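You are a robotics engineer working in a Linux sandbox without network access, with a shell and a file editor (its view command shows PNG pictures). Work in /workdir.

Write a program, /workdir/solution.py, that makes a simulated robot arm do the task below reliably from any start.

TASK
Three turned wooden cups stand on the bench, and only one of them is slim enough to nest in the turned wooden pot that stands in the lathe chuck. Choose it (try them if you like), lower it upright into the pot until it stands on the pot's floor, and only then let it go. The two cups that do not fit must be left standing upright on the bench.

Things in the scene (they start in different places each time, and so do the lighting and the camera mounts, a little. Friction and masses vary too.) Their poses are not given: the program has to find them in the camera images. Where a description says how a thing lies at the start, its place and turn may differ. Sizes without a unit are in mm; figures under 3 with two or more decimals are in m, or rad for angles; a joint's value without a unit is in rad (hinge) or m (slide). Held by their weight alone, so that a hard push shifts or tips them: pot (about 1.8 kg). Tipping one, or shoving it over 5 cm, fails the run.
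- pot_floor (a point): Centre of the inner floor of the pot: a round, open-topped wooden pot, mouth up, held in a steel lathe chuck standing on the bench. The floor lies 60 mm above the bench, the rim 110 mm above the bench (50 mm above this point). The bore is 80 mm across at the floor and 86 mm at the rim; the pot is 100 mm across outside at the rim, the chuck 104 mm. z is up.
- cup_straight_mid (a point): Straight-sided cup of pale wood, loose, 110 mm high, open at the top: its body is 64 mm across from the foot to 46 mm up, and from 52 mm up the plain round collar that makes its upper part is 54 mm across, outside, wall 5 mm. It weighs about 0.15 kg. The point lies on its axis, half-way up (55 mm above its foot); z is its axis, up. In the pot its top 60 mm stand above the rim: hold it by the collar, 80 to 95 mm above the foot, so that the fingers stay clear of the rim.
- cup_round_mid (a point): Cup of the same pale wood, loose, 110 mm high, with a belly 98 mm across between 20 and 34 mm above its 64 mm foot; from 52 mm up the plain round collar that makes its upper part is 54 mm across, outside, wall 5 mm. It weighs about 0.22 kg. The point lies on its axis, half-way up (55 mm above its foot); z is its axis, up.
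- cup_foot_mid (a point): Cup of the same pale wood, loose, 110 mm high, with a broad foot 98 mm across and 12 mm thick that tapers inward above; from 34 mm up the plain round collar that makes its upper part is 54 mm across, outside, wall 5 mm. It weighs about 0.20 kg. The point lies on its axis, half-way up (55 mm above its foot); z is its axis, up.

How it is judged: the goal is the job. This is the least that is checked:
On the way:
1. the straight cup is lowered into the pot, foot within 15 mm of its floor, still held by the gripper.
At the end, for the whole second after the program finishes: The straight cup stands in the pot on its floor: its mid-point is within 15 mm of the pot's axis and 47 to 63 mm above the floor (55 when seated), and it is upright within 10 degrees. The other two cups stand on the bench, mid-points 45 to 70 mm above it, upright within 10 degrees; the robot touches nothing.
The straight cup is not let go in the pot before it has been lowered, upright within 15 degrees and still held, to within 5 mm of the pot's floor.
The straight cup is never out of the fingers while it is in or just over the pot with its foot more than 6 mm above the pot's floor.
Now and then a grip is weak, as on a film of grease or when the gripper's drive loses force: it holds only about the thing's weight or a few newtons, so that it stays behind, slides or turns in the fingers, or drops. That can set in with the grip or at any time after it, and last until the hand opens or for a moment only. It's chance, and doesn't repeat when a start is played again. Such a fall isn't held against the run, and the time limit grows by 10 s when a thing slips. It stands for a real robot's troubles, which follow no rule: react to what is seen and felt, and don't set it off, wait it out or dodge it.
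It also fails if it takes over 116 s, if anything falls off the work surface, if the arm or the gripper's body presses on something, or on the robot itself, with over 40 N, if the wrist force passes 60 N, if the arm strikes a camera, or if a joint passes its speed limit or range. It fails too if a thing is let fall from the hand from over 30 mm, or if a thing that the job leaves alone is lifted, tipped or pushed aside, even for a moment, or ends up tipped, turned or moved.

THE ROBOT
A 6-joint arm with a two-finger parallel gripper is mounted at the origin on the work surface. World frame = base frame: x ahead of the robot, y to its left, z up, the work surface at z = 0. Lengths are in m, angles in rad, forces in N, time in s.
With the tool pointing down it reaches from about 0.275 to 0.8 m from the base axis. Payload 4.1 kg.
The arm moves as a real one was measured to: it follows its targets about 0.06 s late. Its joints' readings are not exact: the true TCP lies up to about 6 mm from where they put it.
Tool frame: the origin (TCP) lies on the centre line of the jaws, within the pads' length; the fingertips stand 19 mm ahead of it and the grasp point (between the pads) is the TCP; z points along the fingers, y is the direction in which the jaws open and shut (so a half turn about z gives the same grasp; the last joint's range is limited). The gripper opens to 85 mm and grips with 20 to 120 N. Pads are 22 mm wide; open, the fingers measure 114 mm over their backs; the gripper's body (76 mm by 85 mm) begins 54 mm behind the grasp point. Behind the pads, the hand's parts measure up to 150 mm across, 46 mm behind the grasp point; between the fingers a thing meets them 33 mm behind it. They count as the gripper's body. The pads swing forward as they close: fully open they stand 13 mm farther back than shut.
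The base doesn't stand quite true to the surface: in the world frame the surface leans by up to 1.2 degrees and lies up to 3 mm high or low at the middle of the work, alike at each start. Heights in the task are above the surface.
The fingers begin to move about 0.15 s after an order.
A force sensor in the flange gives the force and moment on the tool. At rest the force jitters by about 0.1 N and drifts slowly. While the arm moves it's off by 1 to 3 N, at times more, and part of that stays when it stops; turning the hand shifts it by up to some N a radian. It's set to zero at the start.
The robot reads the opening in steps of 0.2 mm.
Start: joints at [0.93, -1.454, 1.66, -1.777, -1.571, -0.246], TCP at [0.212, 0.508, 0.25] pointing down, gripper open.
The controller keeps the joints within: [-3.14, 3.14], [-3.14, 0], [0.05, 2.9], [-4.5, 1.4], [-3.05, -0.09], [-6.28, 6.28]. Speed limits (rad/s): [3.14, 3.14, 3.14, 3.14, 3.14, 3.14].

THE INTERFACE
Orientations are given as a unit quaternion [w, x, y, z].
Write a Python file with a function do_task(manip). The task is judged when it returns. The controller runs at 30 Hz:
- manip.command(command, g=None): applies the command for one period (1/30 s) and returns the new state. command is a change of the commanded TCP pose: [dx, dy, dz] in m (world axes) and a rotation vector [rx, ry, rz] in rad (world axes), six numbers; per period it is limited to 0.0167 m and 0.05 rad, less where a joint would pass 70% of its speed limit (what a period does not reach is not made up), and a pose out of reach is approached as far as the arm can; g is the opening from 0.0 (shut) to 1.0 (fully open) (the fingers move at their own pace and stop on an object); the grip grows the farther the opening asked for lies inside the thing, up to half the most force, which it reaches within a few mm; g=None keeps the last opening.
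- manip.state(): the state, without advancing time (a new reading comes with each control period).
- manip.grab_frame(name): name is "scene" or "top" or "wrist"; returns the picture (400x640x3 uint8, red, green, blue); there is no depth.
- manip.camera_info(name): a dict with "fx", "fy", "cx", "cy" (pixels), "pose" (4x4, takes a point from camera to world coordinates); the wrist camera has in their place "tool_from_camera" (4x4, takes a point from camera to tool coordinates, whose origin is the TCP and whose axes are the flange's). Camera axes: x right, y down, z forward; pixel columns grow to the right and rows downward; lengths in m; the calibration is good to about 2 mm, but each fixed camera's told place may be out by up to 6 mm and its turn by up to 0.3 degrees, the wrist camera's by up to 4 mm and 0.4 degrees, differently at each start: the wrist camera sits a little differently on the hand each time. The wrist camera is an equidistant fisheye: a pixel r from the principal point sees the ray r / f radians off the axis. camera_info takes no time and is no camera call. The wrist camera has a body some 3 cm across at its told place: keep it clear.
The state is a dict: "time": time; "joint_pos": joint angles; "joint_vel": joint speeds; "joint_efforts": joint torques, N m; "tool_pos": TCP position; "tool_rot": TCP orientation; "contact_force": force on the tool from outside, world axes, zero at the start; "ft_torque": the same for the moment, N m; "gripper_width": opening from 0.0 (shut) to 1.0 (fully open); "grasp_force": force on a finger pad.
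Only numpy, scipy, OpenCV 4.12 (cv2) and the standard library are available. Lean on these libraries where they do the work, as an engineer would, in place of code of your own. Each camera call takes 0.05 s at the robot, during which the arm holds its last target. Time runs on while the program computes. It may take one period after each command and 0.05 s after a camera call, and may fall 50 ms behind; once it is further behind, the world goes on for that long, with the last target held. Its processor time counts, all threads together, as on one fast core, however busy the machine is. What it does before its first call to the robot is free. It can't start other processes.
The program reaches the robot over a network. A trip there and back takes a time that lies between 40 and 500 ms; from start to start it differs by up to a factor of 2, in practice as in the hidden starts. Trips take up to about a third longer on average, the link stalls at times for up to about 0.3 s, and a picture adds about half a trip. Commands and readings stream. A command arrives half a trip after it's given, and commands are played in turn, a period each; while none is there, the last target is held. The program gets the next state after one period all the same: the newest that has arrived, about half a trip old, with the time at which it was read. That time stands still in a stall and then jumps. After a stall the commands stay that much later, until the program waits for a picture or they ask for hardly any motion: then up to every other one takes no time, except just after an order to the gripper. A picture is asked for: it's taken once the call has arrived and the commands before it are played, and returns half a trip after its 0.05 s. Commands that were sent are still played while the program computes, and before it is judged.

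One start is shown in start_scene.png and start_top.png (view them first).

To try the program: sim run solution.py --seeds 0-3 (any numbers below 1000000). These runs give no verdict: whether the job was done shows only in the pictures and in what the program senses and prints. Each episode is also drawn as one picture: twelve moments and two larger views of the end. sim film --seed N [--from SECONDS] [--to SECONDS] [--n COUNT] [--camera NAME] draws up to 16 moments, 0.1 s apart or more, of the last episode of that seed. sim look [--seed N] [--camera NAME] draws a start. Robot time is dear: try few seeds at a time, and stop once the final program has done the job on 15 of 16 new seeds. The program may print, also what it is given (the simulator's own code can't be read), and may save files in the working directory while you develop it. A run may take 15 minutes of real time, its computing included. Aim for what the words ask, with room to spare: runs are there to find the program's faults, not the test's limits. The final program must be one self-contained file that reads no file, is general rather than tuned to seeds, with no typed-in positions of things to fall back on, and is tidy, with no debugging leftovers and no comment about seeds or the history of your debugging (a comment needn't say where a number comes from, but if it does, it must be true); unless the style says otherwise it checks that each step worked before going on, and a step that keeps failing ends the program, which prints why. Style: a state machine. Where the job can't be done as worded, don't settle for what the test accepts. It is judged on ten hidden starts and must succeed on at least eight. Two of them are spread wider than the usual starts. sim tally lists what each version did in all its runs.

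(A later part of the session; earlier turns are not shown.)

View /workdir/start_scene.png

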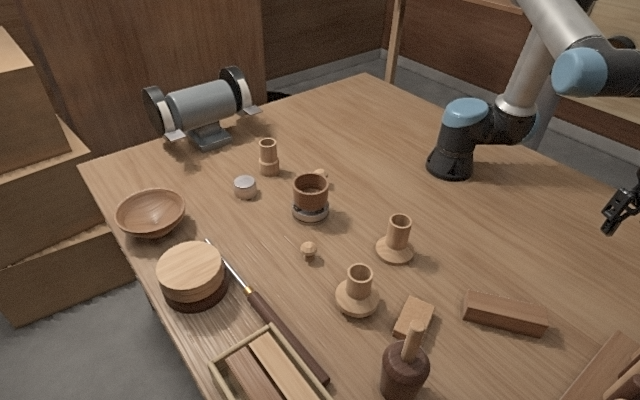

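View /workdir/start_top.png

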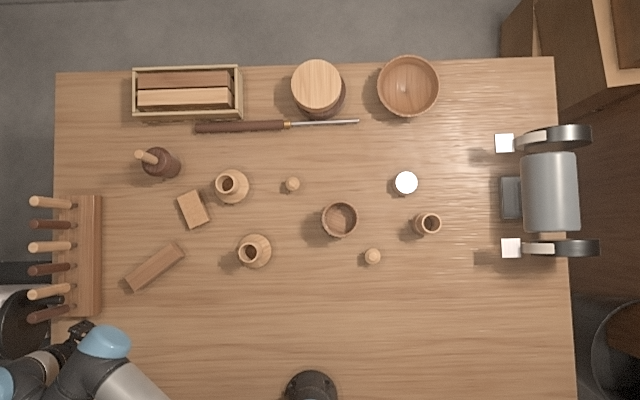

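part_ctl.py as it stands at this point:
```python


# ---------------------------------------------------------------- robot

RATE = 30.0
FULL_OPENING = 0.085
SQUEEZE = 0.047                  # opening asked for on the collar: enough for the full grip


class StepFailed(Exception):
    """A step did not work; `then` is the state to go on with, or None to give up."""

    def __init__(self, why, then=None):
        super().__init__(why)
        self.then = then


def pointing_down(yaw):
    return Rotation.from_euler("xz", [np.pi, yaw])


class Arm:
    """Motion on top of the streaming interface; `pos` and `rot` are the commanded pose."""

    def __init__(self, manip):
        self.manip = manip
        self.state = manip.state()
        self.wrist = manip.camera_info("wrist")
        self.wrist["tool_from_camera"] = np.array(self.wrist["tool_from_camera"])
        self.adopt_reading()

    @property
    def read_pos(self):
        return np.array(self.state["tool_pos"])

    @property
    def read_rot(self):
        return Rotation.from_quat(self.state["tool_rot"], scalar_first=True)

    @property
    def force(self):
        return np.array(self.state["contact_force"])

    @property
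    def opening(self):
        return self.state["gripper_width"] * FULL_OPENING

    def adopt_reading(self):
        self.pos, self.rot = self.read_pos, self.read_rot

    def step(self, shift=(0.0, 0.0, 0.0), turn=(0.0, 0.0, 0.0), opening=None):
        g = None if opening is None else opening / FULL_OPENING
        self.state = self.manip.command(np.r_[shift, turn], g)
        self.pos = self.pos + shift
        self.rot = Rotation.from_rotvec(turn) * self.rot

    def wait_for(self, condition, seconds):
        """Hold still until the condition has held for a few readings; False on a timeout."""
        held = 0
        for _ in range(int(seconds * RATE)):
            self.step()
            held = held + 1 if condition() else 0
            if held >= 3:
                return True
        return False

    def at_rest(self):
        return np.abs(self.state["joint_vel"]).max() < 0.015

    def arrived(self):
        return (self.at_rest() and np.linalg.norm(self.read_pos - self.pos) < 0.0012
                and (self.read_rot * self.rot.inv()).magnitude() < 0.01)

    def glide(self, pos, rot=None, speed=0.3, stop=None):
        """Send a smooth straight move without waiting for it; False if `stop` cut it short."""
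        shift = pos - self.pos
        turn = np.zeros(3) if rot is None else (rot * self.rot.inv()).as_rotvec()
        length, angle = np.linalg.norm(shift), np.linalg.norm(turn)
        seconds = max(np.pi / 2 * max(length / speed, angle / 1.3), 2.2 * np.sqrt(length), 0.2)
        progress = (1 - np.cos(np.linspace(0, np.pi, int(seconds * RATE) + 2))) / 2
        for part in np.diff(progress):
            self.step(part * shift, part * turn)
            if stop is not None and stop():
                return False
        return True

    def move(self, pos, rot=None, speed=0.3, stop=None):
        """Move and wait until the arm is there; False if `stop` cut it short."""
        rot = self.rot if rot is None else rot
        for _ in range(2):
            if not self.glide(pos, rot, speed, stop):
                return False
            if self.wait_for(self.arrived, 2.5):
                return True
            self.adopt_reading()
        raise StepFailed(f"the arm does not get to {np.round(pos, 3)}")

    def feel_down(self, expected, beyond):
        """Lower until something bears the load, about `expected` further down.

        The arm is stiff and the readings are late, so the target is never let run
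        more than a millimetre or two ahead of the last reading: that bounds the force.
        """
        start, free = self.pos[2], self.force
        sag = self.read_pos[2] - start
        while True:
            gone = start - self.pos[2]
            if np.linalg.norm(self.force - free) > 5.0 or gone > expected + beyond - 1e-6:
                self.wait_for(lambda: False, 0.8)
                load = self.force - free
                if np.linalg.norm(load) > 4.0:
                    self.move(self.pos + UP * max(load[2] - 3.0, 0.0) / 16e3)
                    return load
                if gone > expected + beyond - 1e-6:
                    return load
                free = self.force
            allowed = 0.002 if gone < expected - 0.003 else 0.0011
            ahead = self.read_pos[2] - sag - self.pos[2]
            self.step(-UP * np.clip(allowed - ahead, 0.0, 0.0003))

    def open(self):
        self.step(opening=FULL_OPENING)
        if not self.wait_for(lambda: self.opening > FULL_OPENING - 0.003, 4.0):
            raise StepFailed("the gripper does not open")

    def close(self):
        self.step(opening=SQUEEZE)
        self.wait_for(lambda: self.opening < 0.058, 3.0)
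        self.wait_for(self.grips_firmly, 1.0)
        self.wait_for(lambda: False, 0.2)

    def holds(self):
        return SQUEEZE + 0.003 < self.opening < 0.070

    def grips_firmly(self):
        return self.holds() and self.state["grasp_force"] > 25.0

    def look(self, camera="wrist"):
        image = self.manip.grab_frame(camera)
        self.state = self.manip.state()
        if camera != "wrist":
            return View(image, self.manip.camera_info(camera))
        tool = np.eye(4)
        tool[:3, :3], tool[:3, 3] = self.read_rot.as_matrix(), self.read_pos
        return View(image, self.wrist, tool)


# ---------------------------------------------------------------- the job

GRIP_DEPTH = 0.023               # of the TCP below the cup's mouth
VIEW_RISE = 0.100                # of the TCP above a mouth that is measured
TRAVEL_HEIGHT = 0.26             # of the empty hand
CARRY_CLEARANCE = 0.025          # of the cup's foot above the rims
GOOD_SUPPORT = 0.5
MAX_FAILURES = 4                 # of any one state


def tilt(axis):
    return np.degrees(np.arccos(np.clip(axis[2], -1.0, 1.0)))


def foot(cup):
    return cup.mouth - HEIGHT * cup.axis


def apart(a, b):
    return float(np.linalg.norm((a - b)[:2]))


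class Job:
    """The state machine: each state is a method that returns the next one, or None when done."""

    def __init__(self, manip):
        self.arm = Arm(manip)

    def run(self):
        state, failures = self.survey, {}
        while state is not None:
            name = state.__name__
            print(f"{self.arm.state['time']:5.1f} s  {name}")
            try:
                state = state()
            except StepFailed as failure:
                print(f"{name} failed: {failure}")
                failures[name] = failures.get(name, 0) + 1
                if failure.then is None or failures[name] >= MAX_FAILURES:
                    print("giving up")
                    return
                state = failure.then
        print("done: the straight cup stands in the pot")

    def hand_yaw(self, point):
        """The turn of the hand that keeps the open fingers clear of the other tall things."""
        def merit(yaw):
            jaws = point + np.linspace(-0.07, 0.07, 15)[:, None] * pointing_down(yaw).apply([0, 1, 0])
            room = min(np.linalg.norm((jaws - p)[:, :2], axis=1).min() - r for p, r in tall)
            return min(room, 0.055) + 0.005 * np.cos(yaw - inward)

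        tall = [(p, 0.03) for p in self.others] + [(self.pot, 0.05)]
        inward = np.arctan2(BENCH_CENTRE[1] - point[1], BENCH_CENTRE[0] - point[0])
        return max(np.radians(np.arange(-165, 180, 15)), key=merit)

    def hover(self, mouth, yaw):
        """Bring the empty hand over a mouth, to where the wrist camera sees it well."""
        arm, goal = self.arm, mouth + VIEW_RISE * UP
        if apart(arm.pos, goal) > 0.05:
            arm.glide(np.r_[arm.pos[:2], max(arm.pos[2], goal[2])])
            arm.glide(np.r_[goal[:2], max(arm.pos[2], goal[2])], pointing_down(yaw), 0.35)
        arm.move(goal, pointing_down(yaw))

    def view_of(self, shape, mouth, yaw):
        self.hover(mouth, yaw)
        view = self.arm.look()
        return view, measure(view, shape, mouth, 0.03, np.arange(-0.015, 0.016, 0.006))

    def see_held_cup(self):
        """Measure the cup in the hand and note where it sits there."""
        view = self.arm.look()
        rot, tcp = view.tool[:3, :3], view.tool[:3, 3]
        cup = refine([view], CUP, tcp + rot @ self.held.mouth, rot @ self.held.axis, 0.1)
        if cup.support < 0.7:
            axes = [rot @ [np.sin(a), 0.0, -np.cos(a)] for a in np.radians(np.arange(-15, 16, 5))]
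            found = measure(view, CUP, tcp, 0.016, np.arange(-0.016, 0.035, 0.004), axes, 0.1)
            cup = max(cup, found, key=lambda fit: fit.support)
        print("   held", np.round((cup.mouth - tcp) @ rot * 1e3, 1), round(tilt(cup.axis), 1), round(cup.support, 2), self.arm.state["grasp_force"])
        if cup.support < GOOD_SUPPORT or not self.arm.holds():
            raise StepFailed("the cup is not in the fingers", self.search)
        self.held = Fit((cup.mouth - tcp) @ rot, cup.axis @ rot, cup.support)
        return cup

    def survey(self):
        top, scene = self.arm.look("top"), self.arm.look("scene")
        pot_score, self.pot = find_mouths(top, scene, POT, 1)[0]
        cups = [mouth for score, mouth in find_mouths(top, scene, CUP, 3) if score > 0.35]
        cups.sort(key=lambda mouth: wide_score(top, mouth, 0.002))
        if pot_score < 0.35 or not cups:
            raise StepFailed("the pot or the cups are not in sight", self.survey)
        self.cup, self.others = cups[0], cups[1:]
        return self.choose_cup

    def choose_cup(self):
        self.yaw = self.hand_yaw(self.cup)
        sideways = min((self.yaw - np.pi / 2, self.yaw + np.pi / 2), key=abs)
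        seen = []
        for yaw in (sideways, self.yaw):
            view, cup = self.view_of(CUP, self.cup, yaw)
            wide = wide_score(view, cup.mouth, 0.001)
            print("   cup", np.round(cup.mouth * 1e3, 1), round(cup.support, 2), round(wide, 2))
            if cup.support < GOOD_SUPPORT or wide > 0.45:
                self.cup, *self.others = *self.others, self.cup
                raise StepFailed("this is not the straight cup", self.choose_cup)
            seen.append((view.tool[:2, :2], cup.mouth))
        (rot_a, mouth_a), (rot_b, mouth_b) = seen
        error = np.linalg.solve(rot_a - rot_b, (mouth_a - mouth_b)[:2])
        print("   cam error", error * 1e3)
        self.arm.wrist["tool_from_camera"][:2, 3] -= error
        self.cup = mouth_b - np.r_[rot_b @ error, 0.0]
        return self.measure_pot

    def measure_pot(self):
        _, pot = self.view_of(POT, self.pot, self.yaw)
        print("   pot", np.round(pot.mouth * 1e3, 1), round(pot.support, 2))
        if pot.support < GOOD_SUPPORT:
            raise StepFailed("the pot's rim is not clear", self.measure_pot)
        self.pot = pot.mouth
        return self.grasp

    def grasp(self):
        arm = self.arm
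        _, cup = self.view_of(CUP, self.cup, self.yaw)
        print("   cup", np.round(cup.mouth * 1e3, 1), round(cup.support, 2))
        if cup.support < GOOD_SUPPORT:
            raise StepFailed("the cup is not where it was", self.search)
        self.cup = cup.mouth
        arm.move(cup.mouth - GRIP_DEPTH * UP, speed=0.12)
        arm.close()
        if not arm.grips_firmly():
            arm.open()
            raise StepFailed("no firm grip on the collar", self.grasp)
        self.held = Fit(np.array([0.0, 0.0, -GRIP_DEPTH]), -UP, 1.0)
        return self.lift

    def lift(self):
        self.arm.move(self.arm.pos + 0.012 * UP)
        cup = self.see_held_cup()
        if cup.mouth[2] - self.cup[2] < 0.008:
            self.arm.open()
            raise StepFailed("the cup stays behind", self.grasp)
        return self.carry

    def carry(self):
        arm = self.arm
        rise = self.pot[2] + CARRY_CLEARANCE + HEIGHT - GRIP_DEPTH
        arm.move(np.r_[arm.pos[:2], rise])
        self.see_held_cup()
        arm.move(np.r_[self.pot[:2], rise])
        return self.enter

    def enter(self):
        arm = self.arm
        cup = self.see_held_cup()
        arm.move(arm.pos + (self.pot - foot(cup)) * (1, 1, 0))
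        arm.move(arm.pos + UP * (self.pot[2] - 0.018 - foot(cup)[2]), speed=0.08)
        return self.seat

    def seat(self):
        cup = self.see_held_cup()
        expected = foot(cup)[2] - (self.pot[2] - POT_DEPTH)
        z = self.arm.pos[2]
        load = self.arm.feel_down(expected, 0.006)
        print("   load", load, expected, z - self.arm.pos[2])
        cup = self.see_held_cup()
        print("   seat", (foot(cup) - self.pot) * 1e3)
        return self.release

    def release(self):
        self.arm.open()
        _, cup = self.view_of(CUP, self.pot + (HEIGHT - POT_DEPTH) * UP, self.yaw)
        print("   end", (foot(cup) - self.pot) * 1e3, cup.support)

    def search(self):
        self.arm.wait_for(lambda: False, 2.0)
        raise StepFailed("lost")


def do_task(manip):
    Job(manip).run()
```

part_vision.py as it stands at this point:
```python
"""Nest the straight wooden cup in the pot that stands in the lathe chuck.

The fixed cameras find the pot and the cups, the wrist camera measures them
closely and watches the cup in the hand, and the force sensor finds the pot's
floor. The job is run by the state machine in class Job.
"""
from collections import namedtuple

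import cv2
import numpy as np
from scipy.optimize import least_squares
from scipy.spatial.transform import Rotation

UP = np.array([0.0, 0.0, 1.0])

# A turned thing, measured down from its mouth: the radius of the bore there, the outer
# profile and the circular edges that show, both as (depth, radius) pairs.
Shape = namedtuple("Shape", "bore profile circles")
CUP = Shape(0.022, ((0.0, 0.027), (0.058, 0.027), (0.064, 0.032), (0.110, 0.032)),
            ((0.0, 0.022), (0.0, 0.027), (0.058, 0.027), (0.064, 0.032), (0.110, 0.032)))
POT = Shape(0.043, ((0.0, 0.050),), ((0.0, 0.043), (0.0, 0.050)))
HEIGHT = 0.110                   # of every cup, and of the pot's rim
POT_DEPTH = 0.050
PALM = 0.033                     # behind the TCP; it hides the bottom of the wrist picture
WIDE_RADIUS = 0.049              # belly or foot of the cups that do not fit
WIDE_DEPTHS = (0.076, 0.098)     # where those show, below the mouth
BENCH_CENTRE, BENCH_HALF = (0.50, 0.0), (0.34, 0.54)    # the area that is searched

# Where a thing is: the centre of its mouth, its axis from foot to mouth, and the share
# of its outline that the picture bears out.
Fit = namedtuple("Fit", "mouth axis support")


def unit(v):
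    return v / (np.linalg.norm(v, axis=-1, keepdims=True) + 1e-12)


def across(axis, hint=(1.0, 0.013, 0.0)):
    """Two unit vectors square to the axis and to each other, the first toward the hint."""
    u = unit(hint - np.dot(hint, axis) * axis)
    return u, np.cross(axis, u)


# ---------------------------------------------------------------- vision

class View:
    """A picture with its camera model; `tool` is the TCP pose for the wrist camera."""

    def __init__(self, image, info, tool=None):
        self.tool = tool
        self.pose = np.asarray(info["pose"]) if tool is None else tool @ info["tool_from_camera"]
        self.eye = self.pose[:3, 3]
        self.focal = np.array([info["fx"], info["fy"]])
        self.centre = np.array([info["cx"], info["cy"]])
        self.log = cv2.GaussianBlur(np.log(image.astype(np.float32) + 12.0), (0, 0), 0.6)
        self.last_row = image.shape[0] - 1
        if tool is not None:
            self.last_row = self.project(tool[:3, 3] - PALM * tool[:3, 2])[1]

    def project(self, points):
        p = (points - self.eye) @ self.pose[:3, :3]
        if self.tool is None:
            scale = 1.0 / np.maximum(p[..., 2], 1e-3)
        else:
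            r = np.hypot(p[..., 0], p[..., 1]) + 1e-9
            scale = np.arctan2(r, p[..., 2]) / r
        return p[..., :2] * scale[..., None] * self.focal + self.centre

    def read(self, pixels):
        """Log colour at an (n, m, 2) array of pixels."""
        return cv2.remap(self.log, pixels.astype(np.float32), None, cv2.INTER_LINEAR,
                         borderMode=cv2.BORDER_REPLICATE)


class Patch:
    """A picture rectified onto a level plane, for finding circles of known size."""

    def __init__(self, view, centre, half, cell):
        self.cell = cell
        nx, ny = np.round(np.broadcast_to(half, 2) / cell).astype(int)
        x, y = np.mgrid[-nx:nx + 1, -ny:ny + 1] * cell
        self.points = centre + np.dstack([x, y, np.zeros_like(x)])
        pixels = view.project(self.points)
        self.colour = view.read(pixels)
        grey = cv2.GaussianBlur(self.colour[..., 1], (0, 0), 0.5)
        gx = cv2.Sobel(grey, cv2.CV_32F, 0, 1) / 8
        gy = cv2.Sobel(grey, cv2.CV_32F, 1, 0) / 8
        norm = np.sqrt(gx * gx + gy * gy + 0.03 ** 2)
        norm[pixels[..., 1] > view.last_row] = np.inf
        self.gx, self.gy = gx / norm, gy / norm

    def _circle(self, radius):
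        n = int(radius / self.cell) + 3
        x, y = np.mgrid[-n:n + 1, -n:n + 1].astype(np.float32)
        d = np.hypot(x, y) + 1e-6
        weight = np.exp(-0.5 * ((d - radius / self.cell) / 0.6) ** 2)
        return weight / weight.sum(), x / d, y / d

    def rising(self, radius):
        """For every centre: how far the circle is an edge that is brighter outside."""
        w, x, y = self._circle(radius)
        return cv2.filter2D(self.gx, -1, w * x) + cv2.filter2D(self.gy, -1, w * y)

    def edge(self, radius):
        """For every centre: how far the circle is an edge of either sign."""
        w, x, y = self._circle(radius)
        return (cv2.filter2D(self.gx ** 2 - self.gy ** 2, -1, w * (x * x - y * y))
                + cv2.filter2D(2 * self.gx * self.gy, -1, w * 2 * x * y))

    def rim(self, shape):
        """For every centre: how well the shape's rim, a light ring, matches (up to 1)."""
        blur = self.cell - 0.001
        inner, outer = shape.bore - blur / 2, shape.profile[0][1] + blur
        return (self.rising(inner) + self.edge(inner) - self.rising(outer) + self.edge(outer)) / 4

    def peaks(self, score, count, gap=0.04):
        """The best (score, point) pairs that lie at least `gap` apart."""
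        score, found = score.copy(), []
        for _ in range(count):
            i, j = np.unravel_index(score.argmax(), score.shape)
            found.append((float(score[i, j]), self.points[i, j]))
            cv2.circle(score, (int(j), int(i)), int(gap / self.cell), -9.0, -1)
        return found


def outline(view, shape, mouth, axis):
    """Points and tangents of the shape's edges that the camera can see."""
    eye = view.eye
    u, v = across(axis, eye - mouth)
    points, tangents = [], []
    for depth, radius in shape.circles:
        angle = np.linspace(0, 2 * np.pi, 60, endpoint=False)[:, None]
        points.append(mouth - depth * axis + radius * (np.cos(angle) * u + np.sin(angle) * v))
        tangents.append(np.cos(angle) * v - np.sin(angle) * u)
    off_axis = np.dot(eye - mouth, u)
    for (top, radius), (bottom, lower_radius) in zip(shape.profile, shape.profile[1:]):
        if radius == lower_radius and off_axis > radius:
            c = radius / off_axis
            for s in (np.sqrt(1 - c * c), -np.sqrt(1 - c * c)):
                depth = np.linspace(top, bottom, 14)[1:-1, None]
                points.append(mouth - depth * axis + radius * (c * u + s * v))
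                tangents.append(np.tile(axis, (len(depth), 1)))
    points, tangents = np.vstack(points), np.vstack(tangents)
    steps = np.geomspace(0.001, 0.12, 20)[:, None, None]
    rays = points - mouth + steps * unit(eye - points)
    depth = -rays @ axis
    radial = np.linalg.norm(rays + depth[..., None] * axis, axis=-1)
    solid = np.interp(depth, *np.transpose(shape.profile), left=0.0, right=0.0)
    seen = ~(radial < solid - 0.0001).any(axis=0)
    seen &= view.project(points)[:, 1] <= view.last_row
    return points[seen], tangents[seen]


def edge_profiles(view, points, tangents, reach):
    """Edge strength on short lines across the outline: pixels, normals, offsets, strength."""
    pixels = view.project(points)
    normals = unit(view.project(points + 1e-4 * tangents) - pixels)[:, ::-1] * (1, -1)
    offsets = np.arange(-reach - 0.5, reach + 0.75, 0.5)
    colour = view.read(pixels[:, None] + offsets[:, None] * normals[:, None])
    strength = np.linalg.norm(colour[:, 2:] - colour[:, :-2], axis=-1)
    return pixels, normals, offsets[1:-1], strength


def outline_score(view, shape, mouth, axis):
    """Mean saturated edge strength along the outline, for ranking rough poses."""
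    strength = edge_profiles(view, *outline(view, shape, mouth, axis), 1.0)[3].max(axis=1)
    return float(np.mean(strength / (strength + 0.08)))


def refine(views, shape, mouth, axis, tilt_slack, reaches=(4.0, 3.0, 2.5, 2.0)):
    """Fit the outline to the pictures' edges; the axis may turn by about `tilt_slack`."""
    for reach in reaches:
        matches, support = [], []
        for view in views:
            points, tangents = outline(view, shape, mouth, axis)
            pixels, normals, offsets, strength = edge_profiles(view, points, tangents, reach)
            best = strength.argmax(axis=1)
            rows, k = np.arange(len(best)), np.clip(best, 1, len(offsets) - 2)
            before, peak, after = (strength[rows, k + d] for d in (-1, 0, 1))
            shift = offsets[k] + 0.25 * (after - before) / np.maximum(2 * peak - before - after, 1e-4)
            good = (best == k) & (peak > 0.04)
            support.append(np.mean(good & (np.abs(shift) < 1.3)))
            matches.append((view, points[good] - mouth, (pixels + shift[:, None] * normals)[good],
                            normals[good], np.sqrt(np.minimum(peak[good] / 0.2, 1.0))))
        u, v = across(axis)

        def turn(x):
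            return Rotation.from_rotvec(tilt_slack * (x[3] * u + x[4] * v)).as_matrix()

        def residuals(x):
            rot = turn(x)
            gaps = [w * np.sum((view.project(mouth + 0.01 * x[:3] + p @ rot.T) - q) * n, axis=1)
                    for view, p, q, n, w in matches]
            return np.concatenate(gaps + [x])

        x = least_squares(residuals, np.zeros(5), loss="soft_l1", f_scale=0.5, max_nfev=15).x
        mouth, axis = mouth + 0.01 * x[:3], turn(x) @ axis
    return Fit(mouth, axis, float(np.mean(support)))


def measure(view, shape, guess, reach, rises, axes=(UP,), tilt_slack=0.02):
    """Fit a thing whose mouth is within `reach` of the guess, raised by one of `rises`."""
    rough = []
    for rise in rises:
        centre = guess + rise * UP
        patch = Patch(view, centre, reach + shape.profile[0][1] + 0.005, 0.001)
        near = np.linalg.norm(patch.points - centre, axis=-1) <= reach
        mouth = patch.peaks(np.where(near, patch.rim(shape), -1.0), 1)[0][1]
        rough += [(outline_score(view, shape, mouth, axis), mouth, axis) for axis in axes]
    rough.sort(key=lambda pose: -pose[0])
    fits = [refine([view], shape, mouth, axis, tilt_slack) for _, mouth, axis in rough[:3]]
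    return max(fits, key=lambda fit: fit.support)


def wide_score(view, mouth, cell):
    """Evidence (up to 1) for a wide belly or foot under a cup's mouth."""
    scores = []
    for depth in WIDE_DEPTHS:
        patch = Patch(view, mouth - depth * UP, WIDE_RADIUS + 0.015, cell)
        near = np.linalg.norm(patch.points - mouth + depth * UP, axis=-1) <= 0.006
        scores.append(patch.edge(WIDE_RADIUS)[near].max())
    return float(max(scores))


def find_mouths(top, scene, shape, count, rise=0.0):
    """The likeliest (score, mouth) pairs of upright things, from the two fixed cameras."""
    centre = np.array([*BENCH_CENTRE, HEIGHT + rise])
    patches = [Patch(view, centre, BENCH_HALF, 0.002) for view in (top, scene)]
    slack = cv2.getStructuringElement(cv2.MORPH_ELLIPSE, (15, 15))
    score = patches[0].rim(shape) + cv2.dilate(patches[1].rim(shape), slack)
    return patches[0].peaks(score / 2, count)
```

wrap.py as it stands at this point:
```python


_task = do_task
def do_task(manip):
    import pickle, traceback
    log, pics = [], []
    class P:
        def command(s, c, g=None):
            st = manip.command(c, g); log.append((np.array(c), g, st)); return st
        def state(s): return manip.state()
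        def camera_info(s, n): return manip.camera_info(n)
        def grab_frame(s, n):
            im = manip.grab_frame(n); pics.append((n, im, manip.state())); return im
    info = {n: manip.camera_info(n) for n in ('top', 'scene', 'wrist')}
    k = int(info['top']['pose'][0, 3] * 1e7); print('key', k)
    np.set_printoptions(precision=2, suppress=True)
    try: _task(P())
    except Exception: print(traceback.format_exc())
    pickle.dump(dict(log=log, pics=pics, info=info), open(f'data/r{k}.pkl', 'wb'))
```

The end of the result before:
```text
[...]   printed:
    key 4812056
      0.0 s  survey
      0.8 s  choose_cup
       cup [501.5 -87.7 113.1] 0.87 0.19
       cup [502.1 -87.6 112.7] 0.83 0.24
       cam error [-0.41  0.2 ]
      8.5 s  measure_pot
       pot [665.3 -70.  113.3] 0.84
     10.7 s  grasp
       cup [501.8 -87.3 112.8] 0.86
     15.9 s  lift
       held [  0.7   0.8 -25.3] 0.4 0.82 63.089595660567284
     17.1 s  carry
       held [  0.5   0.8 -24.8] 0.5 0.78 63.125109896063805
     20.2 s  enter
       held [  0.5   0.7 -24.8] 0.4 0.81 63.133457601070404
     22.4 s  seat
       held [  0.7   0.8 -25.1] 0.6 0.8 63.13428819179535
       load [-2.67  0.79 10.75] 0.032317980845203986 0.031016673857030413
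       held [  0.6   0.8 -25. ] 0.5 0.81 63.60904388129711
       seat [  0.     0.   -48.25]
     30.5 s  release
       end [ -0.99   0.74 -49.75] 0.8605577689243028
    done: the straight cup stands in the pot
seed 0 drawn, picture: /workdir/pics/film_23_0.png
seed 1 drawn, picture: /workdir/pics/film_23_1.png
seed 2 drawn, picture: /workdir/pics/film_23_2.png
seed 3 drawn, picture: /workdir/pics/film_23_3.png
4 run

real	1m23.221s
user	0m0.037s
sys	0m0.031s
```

```bash
cd /workdir; time sim run dev.py --seeds 4-11 > o.txt; grep -vE "drawn|cup \[|cam error|s  (survey|choose|measure|grasp|lift|carry|enter|seat|release)" o.txt
```

View /workdir/pics/film_23_0.png

```text
seed 4: ran (41.35 s, 0.8 s of it while the program computed)
  peaks (forces smoothed over 0.04 s; joint_speed as a share of its limit): {'wrist_N': 18.11, 'joint_speed': 0.41}
  printed:
    key 4711269
       pot [ 383.9 -220.   108.9] 0.78
       held [  1.    0.6 -26.3] 0.7 0.74 62.94302511960268
       held [  0.   -0.1 -24.4] 0.7 0.68 62.91752614080906
       held [  1.    0.5 -26.5] 0.7 0.8 62.918330021202564
       held [  1.1   0.5 -26.6] 0.7 0.8 62.91654445230961
       load [-2.83  2.69 18.84] 0.03215063074580435 0.0316177947163343
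       held [  1.3   0.6 -27.3] 0.8 0.73 63.06212369352579
       seat [  0.11  -0.1  -48.61]
       end [ -0.96  -0.03 -52.42] 0.8433734939759037
    done: the straight cup stands in the pot
seed 5: ran (38.4 s, 0.69 s of it while the program computed)
  peaks (forces smoothed over 0.04 s; joint_speed as a share of its limit): {'wrist_N': 10.06, 'joint_speed': 0.41}
  printed:
    key 4583098
       pot [615.8 140.3 111.6] 0.82
       held [ -0.    0.2 -24.3] 0.4 0.8 62.767447270452976
       held [  0.1   0.2 -24.5] 0.4 0.71 62.77812475338578
       held [  0.1   0.2 -24.5] 0.6 0.83 62.788199465721846
       held [  0.2   0.2 -24.7] 0.6 0.86 62.787586245685816
       load [-2.71 -0.46 10.26] 0.03222081782765869 0.031564006038862336
       held [  0.2   0.3 -24.8] 0.6 0.81 63.26846966519952
       seat [  0.27  -0.01 -48.67]
       end [ -1.11   0.57 -49.31] 0.8393574297188755
    done: the straight cup stands in the pot
seed 6: ran (34.69 s, 0.81 s of it while the program computed)
  peaks (forces smoothed over 0.04 s; joint_speed as a share of its limit): {'wrist_N': 15.85, 'joint_speed': 0.41}
  printed:
    key 4499778
       pot [450.4  -3.8 114.8] 0.82
       held [  0.6   0.2 -23.4] 0.3 0.68 62.78440374881029
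       held [  0.3   0.1 -23.6] 0.2 0.78 62.78998598456383
       held [  0.2   0.1 -23.7] 0.3 0.78 62.76712937280536
       held [  0.4   0.1 -23.6] 0.4 0.77 62.77353174984455
       load [-4.54  0.07 15.61] 0.031945740864933736 0.031050602087875134
       held [  0.4   0.1 -23.4] 0.3 0.72 63.16972352564335
       seat [  0.26   0.12 -49.06]
       end [ -0.23  -0.02 -49.58] 0.8995983935742972
    done: the straight cup stands in the pot
seed 7: ran (34.5 s, 0.64 s of it while the program computed)
  peaks (forces smoothed over 0.04 s; joint_speed as a share of its limit): {'wrist_N': 11.5, 'joint_speed': 0.41}
  printed:
    key 4392346
       pot [557.3  40.  113.6] 0.88
       held [  1.1   0.1 -25.2] 0.2 0.77 63.005180172622204
       held [  0.8   0.  -24.6] 0.1 0.77 63.00677429884672
       held [  1.3   0.2 -25.7] 0.3 0.75 63.02663404494524
       held [  1.2   0.2 -25.6] 0.4 0.83 63.026183769106865
       load [-3.25  0.08 11.73] 0.03193345210263475 0.031494708022869994
       held [  1.3   0.2 -25.8] 0.3 0.83 63.51501524448395
       seat [  0.03  -0.07 -48.83]
       end [ -0.46  -0.01 -50.6 ] 0.8685258964143426
    done: the straight cup stands in the pot
seed 8: ran (36.87 s, 0.61 s of it while the program computed)
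  peaks (forces smoothed over 0.04 s; joint_speed as a share of its limit): {'wrist_N': 14.37, 'joint_speed': 0.41}
  printed:
    key 4544544
       pot [433.  -92.9 112.3] 0.79
       held [  0.4  -0.5 -25.3] 0.4 0.81 63.17692290991545
       held [ -0.2  -0.7 -24. ] 0.5 0.77 63.165527544915676
       held [  0.3  -0.4 -25.5] 0.5 0.78 63.19953974336386
       held [  0.6  -0.3 -26.3] 0.4 0.79 63.199310190975666
       load [-3.71  0.92 15.49] 0.032760479561262296 0.031036353216153917
       held [  0.4  -0.5 -25.6] 0.4 0.78 63.51311881095171
       seat [  0.36  -0.1  -48.56]
       end [ -0.47   0.66 -51.06] 0.8645418326693227
    done: the straight cup stands in the pot
seed 9: ran (34.91 s, 0.67 s of it while the program computed)
  peaks (forces smoothed over 0.04 s; joint_speed as a share of its limit): {'wrist_N': 12.87, 'joint_speed': 0.41}
  printed:
    key 4691466
       pot [ 410.3 -328.6  112.7] 0.86
       held [ -0.2   0.3 -26.1] 0.6 0.82 63.21342001801895
       held [ -0.3   0.3 -25.8] 0.6 0.76 63.193480511235975
       held [ -0.3   0.4 -25.9] 0.8 0.78 63.193590974460676
       held [ -0.3   0.3 -25.9] 0.8 0.86 63.19319996320701
       load [-2.38  1.85 13.85] 0.0320067795377892 0.033840894156638435
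       held [ -0.4   0.3 -25.4] 1.4 0.71 63.57477083316553
       seat [ -0.56   0.71 -51.9 ]
       end [ -0.52   0.96 -53.44] 0.8764940239043825
    done: the straight cup stands in the pot
seed 10: ran (33.73 s, 0.61 s of it while the program computed)
  peaks (forces smoothed over 0.04 s; joint_speed as a share of its limit): {'wrist_N': 10.33, 'joint_speed': 0.41}
  printed:
    key 4507729
       pot [ 636.7 -160.1  108.3] 0.8
       held [  1.1   0.8 -26.2] 0.7 0.8 62.81298704445362
       held [  0.8   0.7 -25.7] 0.6 0.85 62.872380539774895
       held [  0.7   0.5 -25.4] 0.6 0.8 62.852874118834734
       held [  0.9   0.7 -25.8] 0.5 0.79 62.853133007884026
       load [-2.68  0.79 11.2 ] 0.03237009407434417 0.029815690766424957
       held [  0.9   0.6 -25.8] 0.6 0.79 63.37419172748923
       seat [  0.26  -0.26 -46.86]
       end [ -0.28  -0.5  -49.02] 0.8835341365461847
    done: the straight cup stands in the pot
seed 11: ran (38.38 s, 0.8 s of it while the program computed)
  peaks (forces smoothed over 0.04 s; joint_speed as a share of its limit): {'wrist_N': 11.54, 'joint_speed': 0.41}
  printed:
    key 4658342
       pot [614.4 -43.8 111.2] 0.81
       held [  1.5  -0.5 -26.7] 0.3 0.78 62.61951729655266
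       held [  1.4  -0.5 -26.5] 0.2 0.8 62.66574449837208
       held [  1.4  -0.6 -26.7] 0.3 0.82 62.63014309108257
       held [  1.5  -0.5 -26.9] 0.3 0.86 62.63300355523825
       load [-2.48  1.07 11.57] 0.03219270186223322 0.0317890477310423
       held [  1.6  -0.5 -27.1] 0.3 0.85 63.112051114439964
       seat [  0.39  -0.06 -48.83]
       end [  0.81   0.32 -51.94] 0.8764940239043825
    done: the straight cup stands in the pot
8 run

real	3m12.069s
user	0m0.066s
sys	0m0.012s
```

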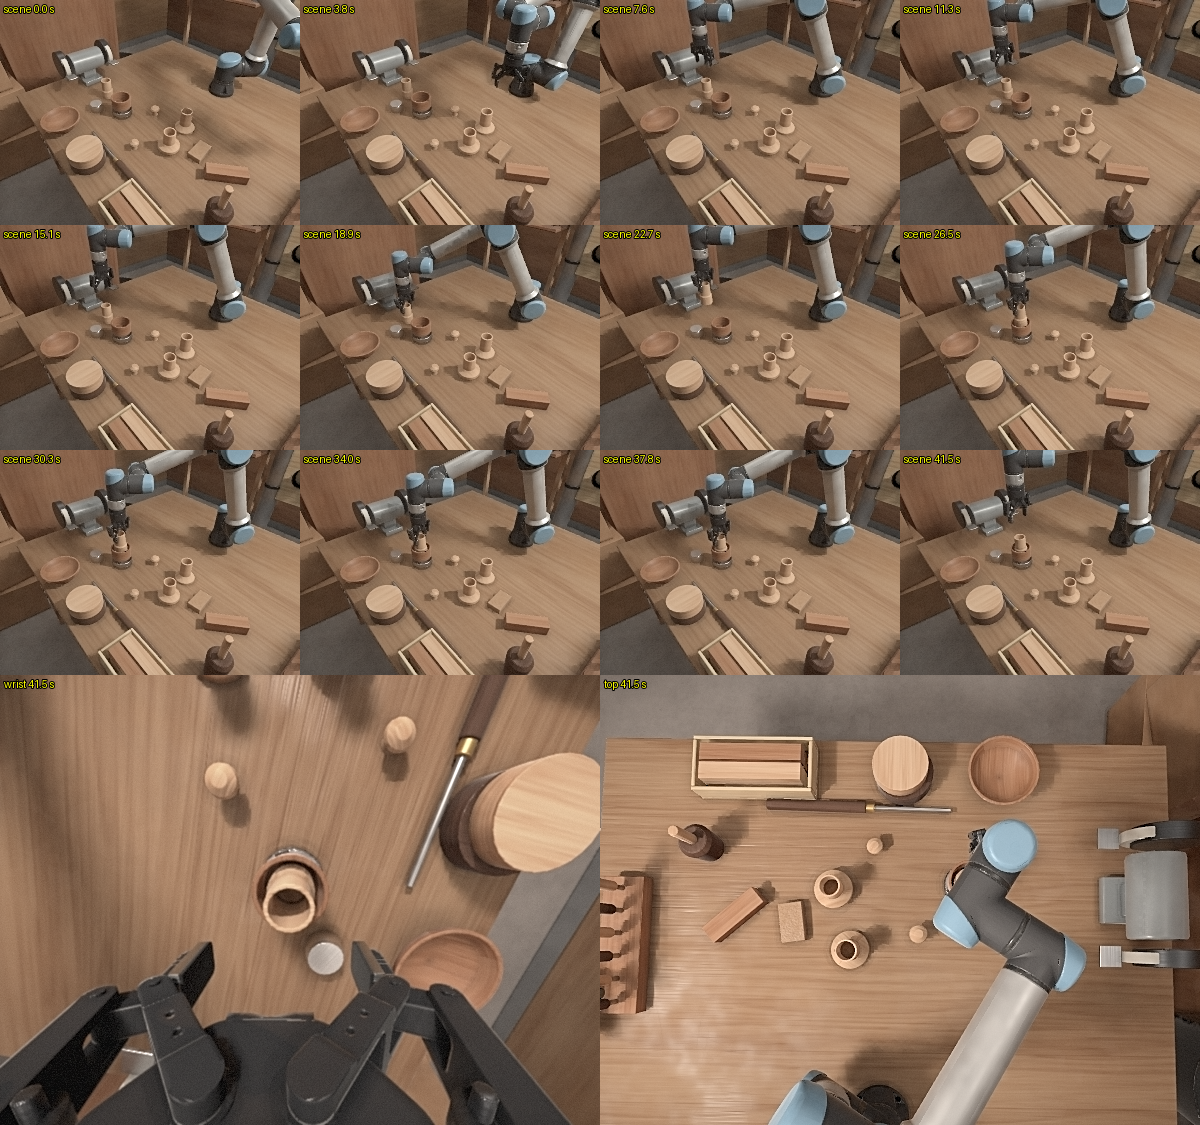

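```bash
cd /workdir; python3 - <<'E'
s=open('part_ctl.py').read()
a=s.index('# ---------------------------------------------------------------- the job')
s=s[:a]
s=s.replace('''    def at_rest(self):''','''    def pause(self, seconds):
        self.wait_for(lambda: False, seconds)

    def at_rest(self):''').replace("self.wait_for(lambda: False, 0.8)","self.pause(0.8)").replace("self.wait_for(lambda: False, 0.2)","self.pause(0.2)")
s=s.replace('''    def glide(self, pos''','''    def bump_guard(self, limit=12.0):
        """A `stop` condition: the force has changed by more than the limit from now."""
        free = self.force
        return lambda: np.linalg.norm(self.force - free) > limit

    def glide(self, pos''')
s+='''# ---------------------------------------------------------------- the job

GRIP_DEPTH = 0.022               # of the TCP below the cup's mouth
VIEW_RISE = 0.100                # of the TCP above a mouth that is measured
TRAVEL_HEIGHT = 0.25             # of the empty hand on long moves
CARRY_CLEARANCE = 0.030          # of the cup's foot above the rims
FEEL_FROM = 0.032                # height of the foot from which the cup is lowered by feel
GOOD_SUPPORT = 0.5               # least share of an outline that counts as seen
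SLIP = 0.004                     # least shift in the fingers that counts as a slip
MAX_FAILURES = 4                 # of any one state


def tilt(axis):
    return np.degrees(np.arccos(np.clip(axis[2], -1.0, 1.0)))


def foot(cup):
    return cup.mouth - HEIGHT * cup.axis


def apart(a, b):
    return float(np.linalg.norm((a - b)[:2]))


def at_height(point, z):
    return np.array([point[0], point[1], z])


class Job:
    """The state machine: each state is a method that returns the next one, or None when done.

    survey > choose_cup > measure_pot > grasp > lift > carry > insert > release > verify
    A grip that slips leads to put_back and grasp; a cup that is lost leads to search.
    """

    def __init__(self, manip):
        self.arm = Arm(manip)
        self.park = self.arm.pos, self.arm.rot
        self.pot = self.cup = None       # mouths of the pot, and of the cup where it last stood
        self.others = []                 # mouths of the cups that do not fit
        self.yaw = 0.0                   # of the hand, for the present grasp
        self.held = self.gripped = None  # the cup in tool coordinates: now, and when gripped

    def run(self):
        state, failures = self.survey, Counter()
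        while state is not None:
            name = state.__name__
            print(f"{self.arm.state['time']:5.1f} s  {name}")
            try:
                state = state()
            except StepFailed as failure:
                print(f"{name} failed: {failure}")
                failures[name] += 1
                if failure.then is None or failures[name] >= MAX_FAILURES:
                    print("giving up: the job is not done")
                    return
                state = failure.then
        print("done: the straight cup stands in the pot")

    # ---- helpers

    @property
    def floor(self):
        return self.pot - POT_DEPTH * UP

    def in_pot(self, point):
        return apart(point, self.pot) < 0.03

    def seated(self, cup):
        base = foot(cup)
        return apart(base, self.pot) < 0.012 and abs(base[2] - self.floor[2]) < 0.006 and tilt(cup.axis) < 6

    def hand_yaw(self, point):
        """The turn of the hand that keeps the open fingers clear of the other tall things."""
        def merit(yaw):
            jaws = point + np.linspace(-0.07, 0.07, 15)[:, None] * pointing_down(yaw).apply([0, 1, 0])
            room = min(np.linalg.norm((jaws - p)[:, :2], axis=1).min() - r for p, r in tall)
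            return min(room, 0.055) + 0.005 * np.cos(yaw - inward)

        tall = [(p, 0.03) for p in self.others] + [(self.pot, 0.05)]
        inward = np.arctan2(BENCH_CENTRE[1] - point[1], BENCH_CENTRE[0] - point[0])
        return max(np.radians(np.arange(-165, 180, 15)), key=merit)

    def travel(self, goal, rot):
        """Take the empty hand to a pose, over the top of everything if it is far."""
        arm = self.arm
        if apart(arm.pos, goal) > 0.03:
            height = max(arm.pos[2], goal[2], TRAVEL_HEIGHT)
            arm.glide(at_height(arm.pos, height))
            arm.glide(at_height(goal, height), rot, 0.35)
        elif goal[2] > arm.pos[2] + 0.02:
            arm.glide(at_height(arm.pos, goal[2]))
        arm.move(goal, rot)

    def view_of(self, shape, mouth, yaw):
        """Look down on an upright thing with the wrist camera and measure it."""
        self.travel(mouth + VIEW_RISE * UP, pointing_down(yaw))
        view = self.arm.look()
        return view, measure(view, shape, mouth, 0.03, np.arange(-0.018, 0.019, 0.006))

    def see_held_cup(self):
        """Measure the cup in the hand and note where it sits there."""
        view = self.arm.look()
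        if not self.arm.holds():
            raise StepFailed("the cup is out of the fingers", self.search)
        rot, tcp = view.tool[:3, :3], view.tool[:3, 3]
        cup = refine([view], CUP, tcp + rot @ self.held.mouth, rot @ self.held.axis, 0.1)
        if cup.support < 0.7:
            axes = [rot @ [np.sin(a), 0.0, -np.cos(a)] for a in np.radians(np.arange(-20, 21, 5))]
            found = measure(view, CUP, tcp, 0.016, np.arange(-0.016, 0.035, 0.004), axes, 0.1)
            cup = max(cup, found, key=lambda fit: fit.support)
        print("   held", np.round((cup.mouth - tcp) @ rot * 1e3, 1), round(tilt(cup.axis), 1), round(cup.support, 2), self.arm.state["grasp_force"])  #DBG
        if cup.support < GOOD_SUPPORT:
            raise StepFailed("the cup in the hand cannot be made out", self.put_back)
        self.held = Fit((cup.mouth - tcp) @ rot, cup.axis @ rot, cup.support)
        return cup

    def slipping(self):
        """Whether the grip feels weak, or the cup was seen to have moved in it."""
        return (not self.arm.grips_firmly()
                or np.linalg.norm(self.held.mouth - self.gripped.mouth) > SLIP
                or np.linalg.norm(self.held.axis - self.gripped.axis) > np.radians(4))

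    def set_down(self, base):
        """Lower the held cup upright onto the point below it; returns the load and the cup."""
        arm = self.arm
        cup = self.see_held_cup()
        level = Rotation.align_vectors([UP], [cup.axis])[0] if tilt(cup.axis) > 2.5 else Rotation.identity()
        goal = base + level.apply(arm.pos - foot(cup))
        height = foot(cup)[2] - base[2]
        arm.move(goal + height * UP, level * arm.rot, 0.08)
        if height > FEEL_FROM + 0.002:
            if not arm.move(goal + FEEL_FROM * UP, speed=0.08, stop=arm.bump_guard(8.0)):
                arm.move(goal + height * UP)
                raise StepFailed("the cup met something on the way down", self.carry)
            height = foot(self.see_held_cup())[2] - base[2]
        load = arm.feel_down(height, 0.006)
        return load, self.see_held_cup()

    # ---- states

    def survey(self):
        """Find the pot and the cups with the fixed cameras, and rank the cups by width."""
        top, scene = self.arm.look("top"), self.arm.look("scene")
        pot_score, self.pot = find_mouths(top, scene, POT, 1)[0]
        cups = [mouth for score, mouth in find_mouths(top, scene, CUP, 3) if score > 0.35]
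        if pot_score < 0.35 or not cups:
            raise StepFailed("the pot or the cups are not in sight", self.survey)
        self.cup, *self.others = sorted(cups, key=lambda mouth: wide_score(top, mouth, 0.002))
        return self.choose_cup

    def choose_cup(self):
        """Confirm the cup from two sides; the two views also show how the wrist camera sits."""
        self.yaw = self.hand_yaw(self.cup)
        sideways = min((self.yaw - np.pi / 2, self.yaw + np.pi / 2), key=abs)
        seen = []
        for yaw in (sideways, self.yaw):
            view, cup = self.view_of(CUP, self.cup, yaw)
            print("   cup", np.round(cup.mouth * 1e3, 1), round(cup.support, 2), wide_score(view, cup.mouth, 0.001))  #DBG
            if cup.support < GOOD_SUPPORT or wide_score(view, cup.mouth, 0.001) > 0.45:
                self.cup, *self.others = *self.others, self.cup
                raise StepFailed("this is not the straight cup", self.choose_cup)
            seen.append((view.tool[:2, :2], cup.mouth))
        (rot_a, mouth_a), (rot_b, mouth_b) = seen
        error = np.linalg.solve(rot_a - rot_b, (mouth_a - mouth_b)[:2])
        if np.linalg.norm(error) > 0.010:
            raise StepFailed("the two views of the cup disagree", self.choose_cup)
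        self.arm.wrist["tool_from_camera"][:2, 3] -= error
        self.cup = mouth_b - np.r_[rot_b @ error, 0.0]
        return self.measure_pot

    def measure_pot(self):
        _, pot = self.view_of(POT, self.pot, self.yaw)
        print("   pot", np.round(pot.mouth * 1e3, 1), round(pot.support, 2))  #DBG
        if pot.support < GOOD_SUPPORT:
            raise StepFailed("the pot's rim cannot be made out", self.measure_pot)
        self.pot = pot.mouth
        return self.grasp

    def grasp(self):
        """Take the standing cup by its collar, from above."""
        arm = self.arm
        _, cup = self.view_of(CUP, self.cup, self.yaw)
        print("   cup", np.round(cup.mouth * 1e3, 1), round(cup.support, 2))  #DBG
        if cup.support < GOOD_SUPPORT:
            raise StepFailed("the cup is not where it stood", self.search)
        self.cup = cup.mouth
        arm.move(at_height(cup.mouth, arm.pos[2]))
        if not arm.move(cup.mouth - GRIP_DEPTH * UP, speed=0.1, stop=arm.bump_guard(8.0)):
            raise StepFailed("the fingers met something", self.grasp)
        arm.close()
        if not arm.grips_firmly():
            arm.open()
            raise StepFailed("no firm grip on the collar", self.grasp)
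        self.held = Fit(np.array([0.0, 0.0, -GRIP_DEPTH - 0.002]), -UP, 1.0)
        self.see_held_cup()
        self.gripped = self.held
        return self.lift

    def lift(self):
        """Raise the cup a little, and see that it comes along."""
        self.arm.move(self.arm.pos + 0.018 * UP)
        self.see_held_cup()
        if self.slipping():
            raise StepFailed("the cup slips in the fingers", self.put_back)
        return self.insert if self.in_pot(self.cup) else self.carry

    def carry(self):
        """Raise the cup above the rims and bring it over the pot."""
        arm = self.arm
        height = self.pot[2] + CARRY_CLEARANCE + HEIGHT + self.held.mouth[2]
        arm.move(at_height(arm.pos, height), stop=lambda: not arm.grips_firmly())
        self.see_held_cup()
        if self.slipping() and not self.in_pot(arm.pos):
            raise StepFailed("the cup slips in the fingers", self.put_back)
        if not arm.move(at_height(self.pot, height), stop=arm.bump_guard()):
            arm.move(arm.pos + 0.03 * UP)
            raise StepFailed("the cup met something on the way", self.put_back)
        return self.insert

    def insert(self):
        """Lower the cup into the pot until the floor bears it."""
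        load, cup = self.set_down(self.floor)
        print("   seat", load, (foot(cup) - self.floor) * 1e3)  #DBG
        if not self.seated(cup):
            raise StepFailed("the cup does not reach the pot's floor", self.carry)
        self.cup = cup.mouth
        if load[2] < 3.0 or self.slipping():
            self.arm.open()
            raise StepFailed("the cup slid to the floor; it is to be lowered in a firm grip", self.grasp)
        return self.release

    def release(self):
        self.arm.open()
        return self.verify

    def verify(self):
        """Withdraw, and see that the cup stands on the pot's floor."""
        _, cup = self.view_of(CUP, self.cup, self.yaw)
        print("   end", (foot(cup) - self.floor) * 1e3, cup.support)  #DBG
        if cup.support < GOOD_SUPPORT or not self.seated(cup):
            raise StepFailed("the cup is not seen standing in the pot", self.search)
        return None

    def put_back(self):
        """Stand the cup where it was taken from, to grip it afresh."""
        arm = self.arm
        if self.in_pot(arm.pos) and not self.in_pot(self.cup):
            return self.insert
        arm.move(at_height(self.cup, arm.pos[2]))
        base = self.cup - HEIGHT * UP
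        load, cup = self.set_down(base)
        if load[2] < 3.0 and foot(cup)[2] - base[2] > 0.005:
            raise StepFailed("the cup does not come to stand", self.put_back)
        arm.open()
        return self.grasp

    def search(self):
        """Get out of the fixed cameras' way and find the cup that was lost."""
        arm = self.arm
        arm.open()
        arm.glide(at_height(arm.pos, max(arm.pos[2], TRAVEL_HEIGHT + 0.03)))
        self.travel(*self.park)
        top, scene = arm.look("top"), arm.look("scene")
        nested = [(score, mouth) for score, mouth in find_mouths(top, scene, CUP, 4, HEIGHT - POT_DEPTH)
                  if self.in_pot(mouth)]
        loose = [(score, mouth) for score, mouth in find_mouths(top, scene, CUP, 4)
                 if all(apart(mouth, p) > 0.05 for p in self.others + [self.pot])]
        print("   search", nested, loose)  #DBG
        score, mouth = max(nested + loose, key=lambda found: found[0], default=(0.0, None))
        if score < 0.4:
            arm.pause(2.0); arm.look("top"), arm.look("scene")
            raise StepFailed("the cup is nowhere to be seen")
        self.cup = mouth
        if not self.in_pot(mouth):
            self.yaw = self.hand_yaw(mouth)
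        return self.grasp


def do_task(manip):
    Job(manip).run()
'''
open('part_ctl.py','w').write(s)
s=open('part_vision.py').read().replace("import namedtuple","import Counter, namedtuple");open('part_vision.py','w').write(s)
E
cat > wrap.py <<'E'


_task = do_task
def do_task(manip):
    import pickle, traceback, json
    log, pics = [], []
    info = {n: manip.camera_info(n) for n in ('top', 'scene', 'wrist')}
    k = int(info['top']['pose'][0, 3] * 1e7); print('key', k)
    # injected fault: (state, periods into it, opening mm, periods it lasts; 0 = until the hand opens)
    F = json.load(open('faults.json')).get(str(k)); print('fault', F)
    S = dict(state=None, n=0, left=0, done=False, g=1.0)
    class P:
        def command(s, c, g=None):
            if g is not None:
                S['g'] = g
                if g > .7: S['left'] = 0
            S['n'] += 1
            if F and not S['done'] and S['state'] == F[0] and S['n'] >= F[1]:
                S['done'] = True; S['left'] = F[3] or 10**6; print('   INJECT', manip.state()['time'], manip.state()['tool_pos'])
            g = S['g']
            if S['left'] > 0: S['left'] -= 1; g = F[2] / 85
            st = manip.command(c, g); log.append((np.array(c), g, st)); return st
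        def state(s): return manip.state()
        def camera_info(s, n): return manip.camera_info(n)
        def grab_frame(s, n):
            im = manip.grab_frame(n); pics.append((n, im, manip.state(), S['state'])); return im
    import functools
    for nm in 'survey choose_cup measure_pot grasp lift carry insert release verify put_back search pick_up_fallen stand_up'.split():
        if hasattr(Job, nm):
            def mk(f):
                @functools.wraps(f)
                def w(self):
                    S['state'] = f.__name__; S['n'] = 0; return f(self)
                return w
            setattr(Job, nm, mk(getattr(getattr(Job, nm), '__wrapped__', getattr(Job, nm))))
    np.set_printoptions(precision=3, suppress=True)
    try: _task(P())
    except Exception: print(traceback.format_exc())
    pickle.dump(dict(log=log, pics=pics, info=info), open(f'data/r{k}.pkl', 'wb'))
E
cat > faults.json <<'E'
{"4521598":["carry",35,58,12],"4812056":["carry",75,58,12],"4583098":["carry",85,58,12],"4499778":["insert",15,58,12]}
E
cat part_vision.py part_ctl.py wrap.py > dev.py; sim run dev.py --seeds 2,3,5,6
```

```text
seed 2: ran (39.95 s, 1.02 s of it while the program computed)
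  peaks (forces smoothed over 0.04 s; joint_speed as a share of its limit): {'wrist_N': 8.18, 'joint_speed': 0.56}
  printed:
    key 4521598
    fault ['carry', 35, 58, 12]
      0.0 s  survey
      0.8 s  choose_cup
       cup [526.8  -8.2 109.3] 0.86 0.1537991762161255
       cup [531.   -3.7 109.7] 0.89 0.19288235902786255
      8.2 s  measure_pot
       pot [ 661.3 -202.5  110.2] 0.77
     11.2 s  grasp
       cup [526.8  -3.8 109.7] 0.9
    grasp failed: no firm grip on the collar
     18.8 s  grasp
       cup [526.8  -4.6 109.5] 0.87
       held [  0.5  -0.3 -25.4] 0.5 0.83 63.74912372790277
     24.8 s  lift
       held [  0.7  -0.3 -25.8] 0.5 0.8 63.4430791111663
     26.0 s  carry
       INJECT 27.1583 [ 0.527 -0.005  0.225]
       held [  0.6  -0.4 -25.7] 0.6 0.8 0.0
    carry failed: the cup slips in the fingers
     27.7 s  put_back
       held [ 16.1   1.  -27.3] 20.2 0.31 0.0
    put_back failed: the cup in the hand cannot be made out
     28.5 s  put_back
    put_back failed: the cup is out of the fingers
     29.4 s  search
       search [] [(0.27790403366088867, array([ 0.636, -0.322,  0.11 ])), (0.2671225070953369, array([0.702, 0.4  , 0.11 ]))]
    search failed: the cup is nowhere to be seen
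    giving up: the job is not done
seed 3: ran (77.83 s, 1.62 s of it while the program computed)
  peaks (forces smoothed over 0.04 s; joint_speed as a share of its limit): {'wrist_N': 52.09, 'joint_speed': 0.41}
  printed:
    key 4812056
    fault ['carry', 75, 58, 12]
      0.0 s  survey
      0.8 s  choose_cup
       cup [501.5 -87.7 113.1] 0.86 0.19975805282592773
       cup [502.1 -87.5 112.7] 0.85 0.23362553119659424
      8.5 s  measure_pot
       pot [665.4 -70.  113.2] 0.82
     11.3 s  grasp
       cup [501.8 -87.4 112.7] 0.86
       held [  0.7   0.8 -24.5] 0.3 0.76 61.800134629011154
     18.4 s  lift
       held [  0.6   0.7 -24.1] 0.4 0.79 63.08468945324421
     19.6 s  carry
       held [  0.5   0.8 -23.9] 0.5 0.81 63.128593415021896
       INJECT 22.5167 [ 0.666 -0.07   0.229]
     22.6 s  insert
       held [  0.5   0.7 -23.7] 0.5 0.79 0.0
    insert failed: the cup met something on the way down
     30.5 s  carry
    carry failed: the cup is out of the fingers
     31.1 s  search
       search [(0.8491820096969604, array([ 0.664, -0.074,  0.17 ]))] [(0.3687392771244049, array([ 0.626, -0.136,  0.11 ]))]
     37.6 s  grasp
       cup [663.2 -65.2 173.8] 0.89
       held [ -1.    0.6 -22.6] 1.1 0.69 11.77916579239536
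     46.8 s  lift
       held [-1.2  0.5 -4.1] 1.3 0.74 11.896331929892767
    lift failed: the cup slips in the fingers
     48.2 s  put_back
       held [-1.2  0.5 -4. ] 1.4 0.77 11.895521861733869
       held [ -0.6   0.5 -10. ] 1.5 0.73 11.777984886139166
     53.6 s  grasp
       cup [663.7 -66.9 173.9] 0.86
    grasp failed: no firm grip on the collar
     60.2 s  grasp
       cup [663.5 -67.1 174.1] 0.9
       held [  0.3   0.7 -22.9] 0.6 0.72 63.232254311442375
     66.1 s  lift
       held [ -0.1   0.6 -21.9] 0.9 0.79 62.815055809915066
     67.3 s  insert
       held [  0.2   0.6 -22.6] 0.8 0.84 62.815902046859264
       held [  0.3   0.6 -23. ] 0.4 0.8 63.29720947891474
       seat [-2.451  0.366  8.898] [ 0.364 -0.733  1.978]
     73.8 s  release
     74.6 s  verify
       end [-0.623 -0.3    0.285] 0.8884462151394422
    done: the straight cup stands in the pot
seed 5: ran (41.12 s, 0.72 s of it while the program computed)
  peaks (forces smoothed over 0.04 s; joint_speed as a share of its limit): {'wrist_N': 9.97, 'joint_speed': 0.41}
  printed:
    key 4583098
    fault ['carry', 85, 58, 12]
      0.0 s  survey
      0.9 s  choose_cup
       cup [573.7 -25.7 109.1] 0.87 0.2035546898841858
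       cup [570.3 -24.8 109.3] 0.89 0.21052995324134827
      9.0 s  measure_pot
       pot [615.8 140.3 112.1] 0.82
     12.0 s  grasp
       cup [571.5 -27.  109.3] 0.88
       held [ -0.    0.1 -23.3] 0.4 0.81 62.416127817705274
     19.6 s  lift
       held [ -0.    0.2 -23.3] 0.4 0.81 62.77244696393609
     20.9 s  carry
       held [  0.1   0.3 -23.4] 0.4 0.74 62.782972594723105
     24.2 s  insert
       held [  0.1   0.2 -23.6] 0.6 0.82 62.788799833506346
       held [  0.1   0.2 -23.6] 0.7 0.88 62.78925256803632
       held [  0.1   0.2 -23.6] 0.6 0.84 63.237600987777114
       seat [-2.865 -0.392 10.916] [ 0.324 -0.099  0.766]
     36.9 s  release
     37.7 s  verify
       end [-0.98   0.459  0.246] 0.8674698795180723
    done: the straight cup stands in the pot
seed 6: ran (63.28 s, 1.57 s of it while the program computed)
  peaks (forces smoothed over 0.04 s; joint_speed as a share of its limit): {'wrist_N': 55.34, 'joint_speed': 0.6}
  printed:
    key 4499778
    fault ['insert', 15, 58, 12]
      0.0 s  survey
      0.7 s  choose_cup
       cup [706.1 -46.5 112.6] 0.79 0.2067771553993225
       cup [706.7 -43.9 114.1] 0.85 0.15954948961734772
      8.6 s  measure_pot
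       pot [450.4  -3.7 114.8] 0.84
     11.6 s  grasp
       cup [705.1 -44.9 114.1] 0.86
       held [  0.7   0.2 -22.3] 0.3 0.64 62.971970681101084
     18.7 s  lift
       held [  0.4   0.3 -22.4] 0.2 0.67 62.78789844363928
     20.0 s  carry
       held [  0.3   0.1 -22.6] 0.2 0.75 62.775451205670834
     23.7 s  insert
       held [  0.3   0.2 -22.7] 0.3 0.79 62.76480121538043
       INJECT 24.5333 [ 0.451 -0.004  0.232]
    insert failed: the cup met something on the way down
     31.5 s  carry
    carry failed: the cup is out of the fingers
     31.9 s  search
       search [(0.8717567324638367, array([ 0.45 , -0.014,  0.17 ]))] [(0.3391388952732086, array([ 0.386, -0.064,  0.11 ]))]
     37.6 s  grasp
       cup [449.5  -8.5 175.2] 0.89
    grasp failed: no firm grip on the collar
     46.3 s  grasp
       cup [449.2  -9.3 175.5] 0.85
       held [  0.    0.3 -22.3] 0.4 0.72 63.138131860177964
     52.0 s  lift
       held [  0.1   0.3 -22.4] 0.5 0.72 62.81603047857061
     53.2 s  insert
       held [  0.1   0.3 -22.4] 0.5 0.73 62.81739969039336
       held [  0.1   0.2 -22.3] 0.4 0.69 62.95096379471943
       seat [-4.187  0.307 15.22 ] [ 0.412 -0.064  1.264]
     59.3 s  release
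     60.1 s  verify
       end [-0.072 -0.125  0.759] 0.8393574297188755
    done: the straight cup stands in the pot
seed 2 drawn, picture: /workdir/pics/film_35_2.png
seed 3 drawn, picture: /workdir/pics/film_35_3.png
seed 5 drawn, picture: /workdir/pics/film_35_5.png
seed 6 drawn, picture: /workdir/pics/film_35_6.png
4 run
```

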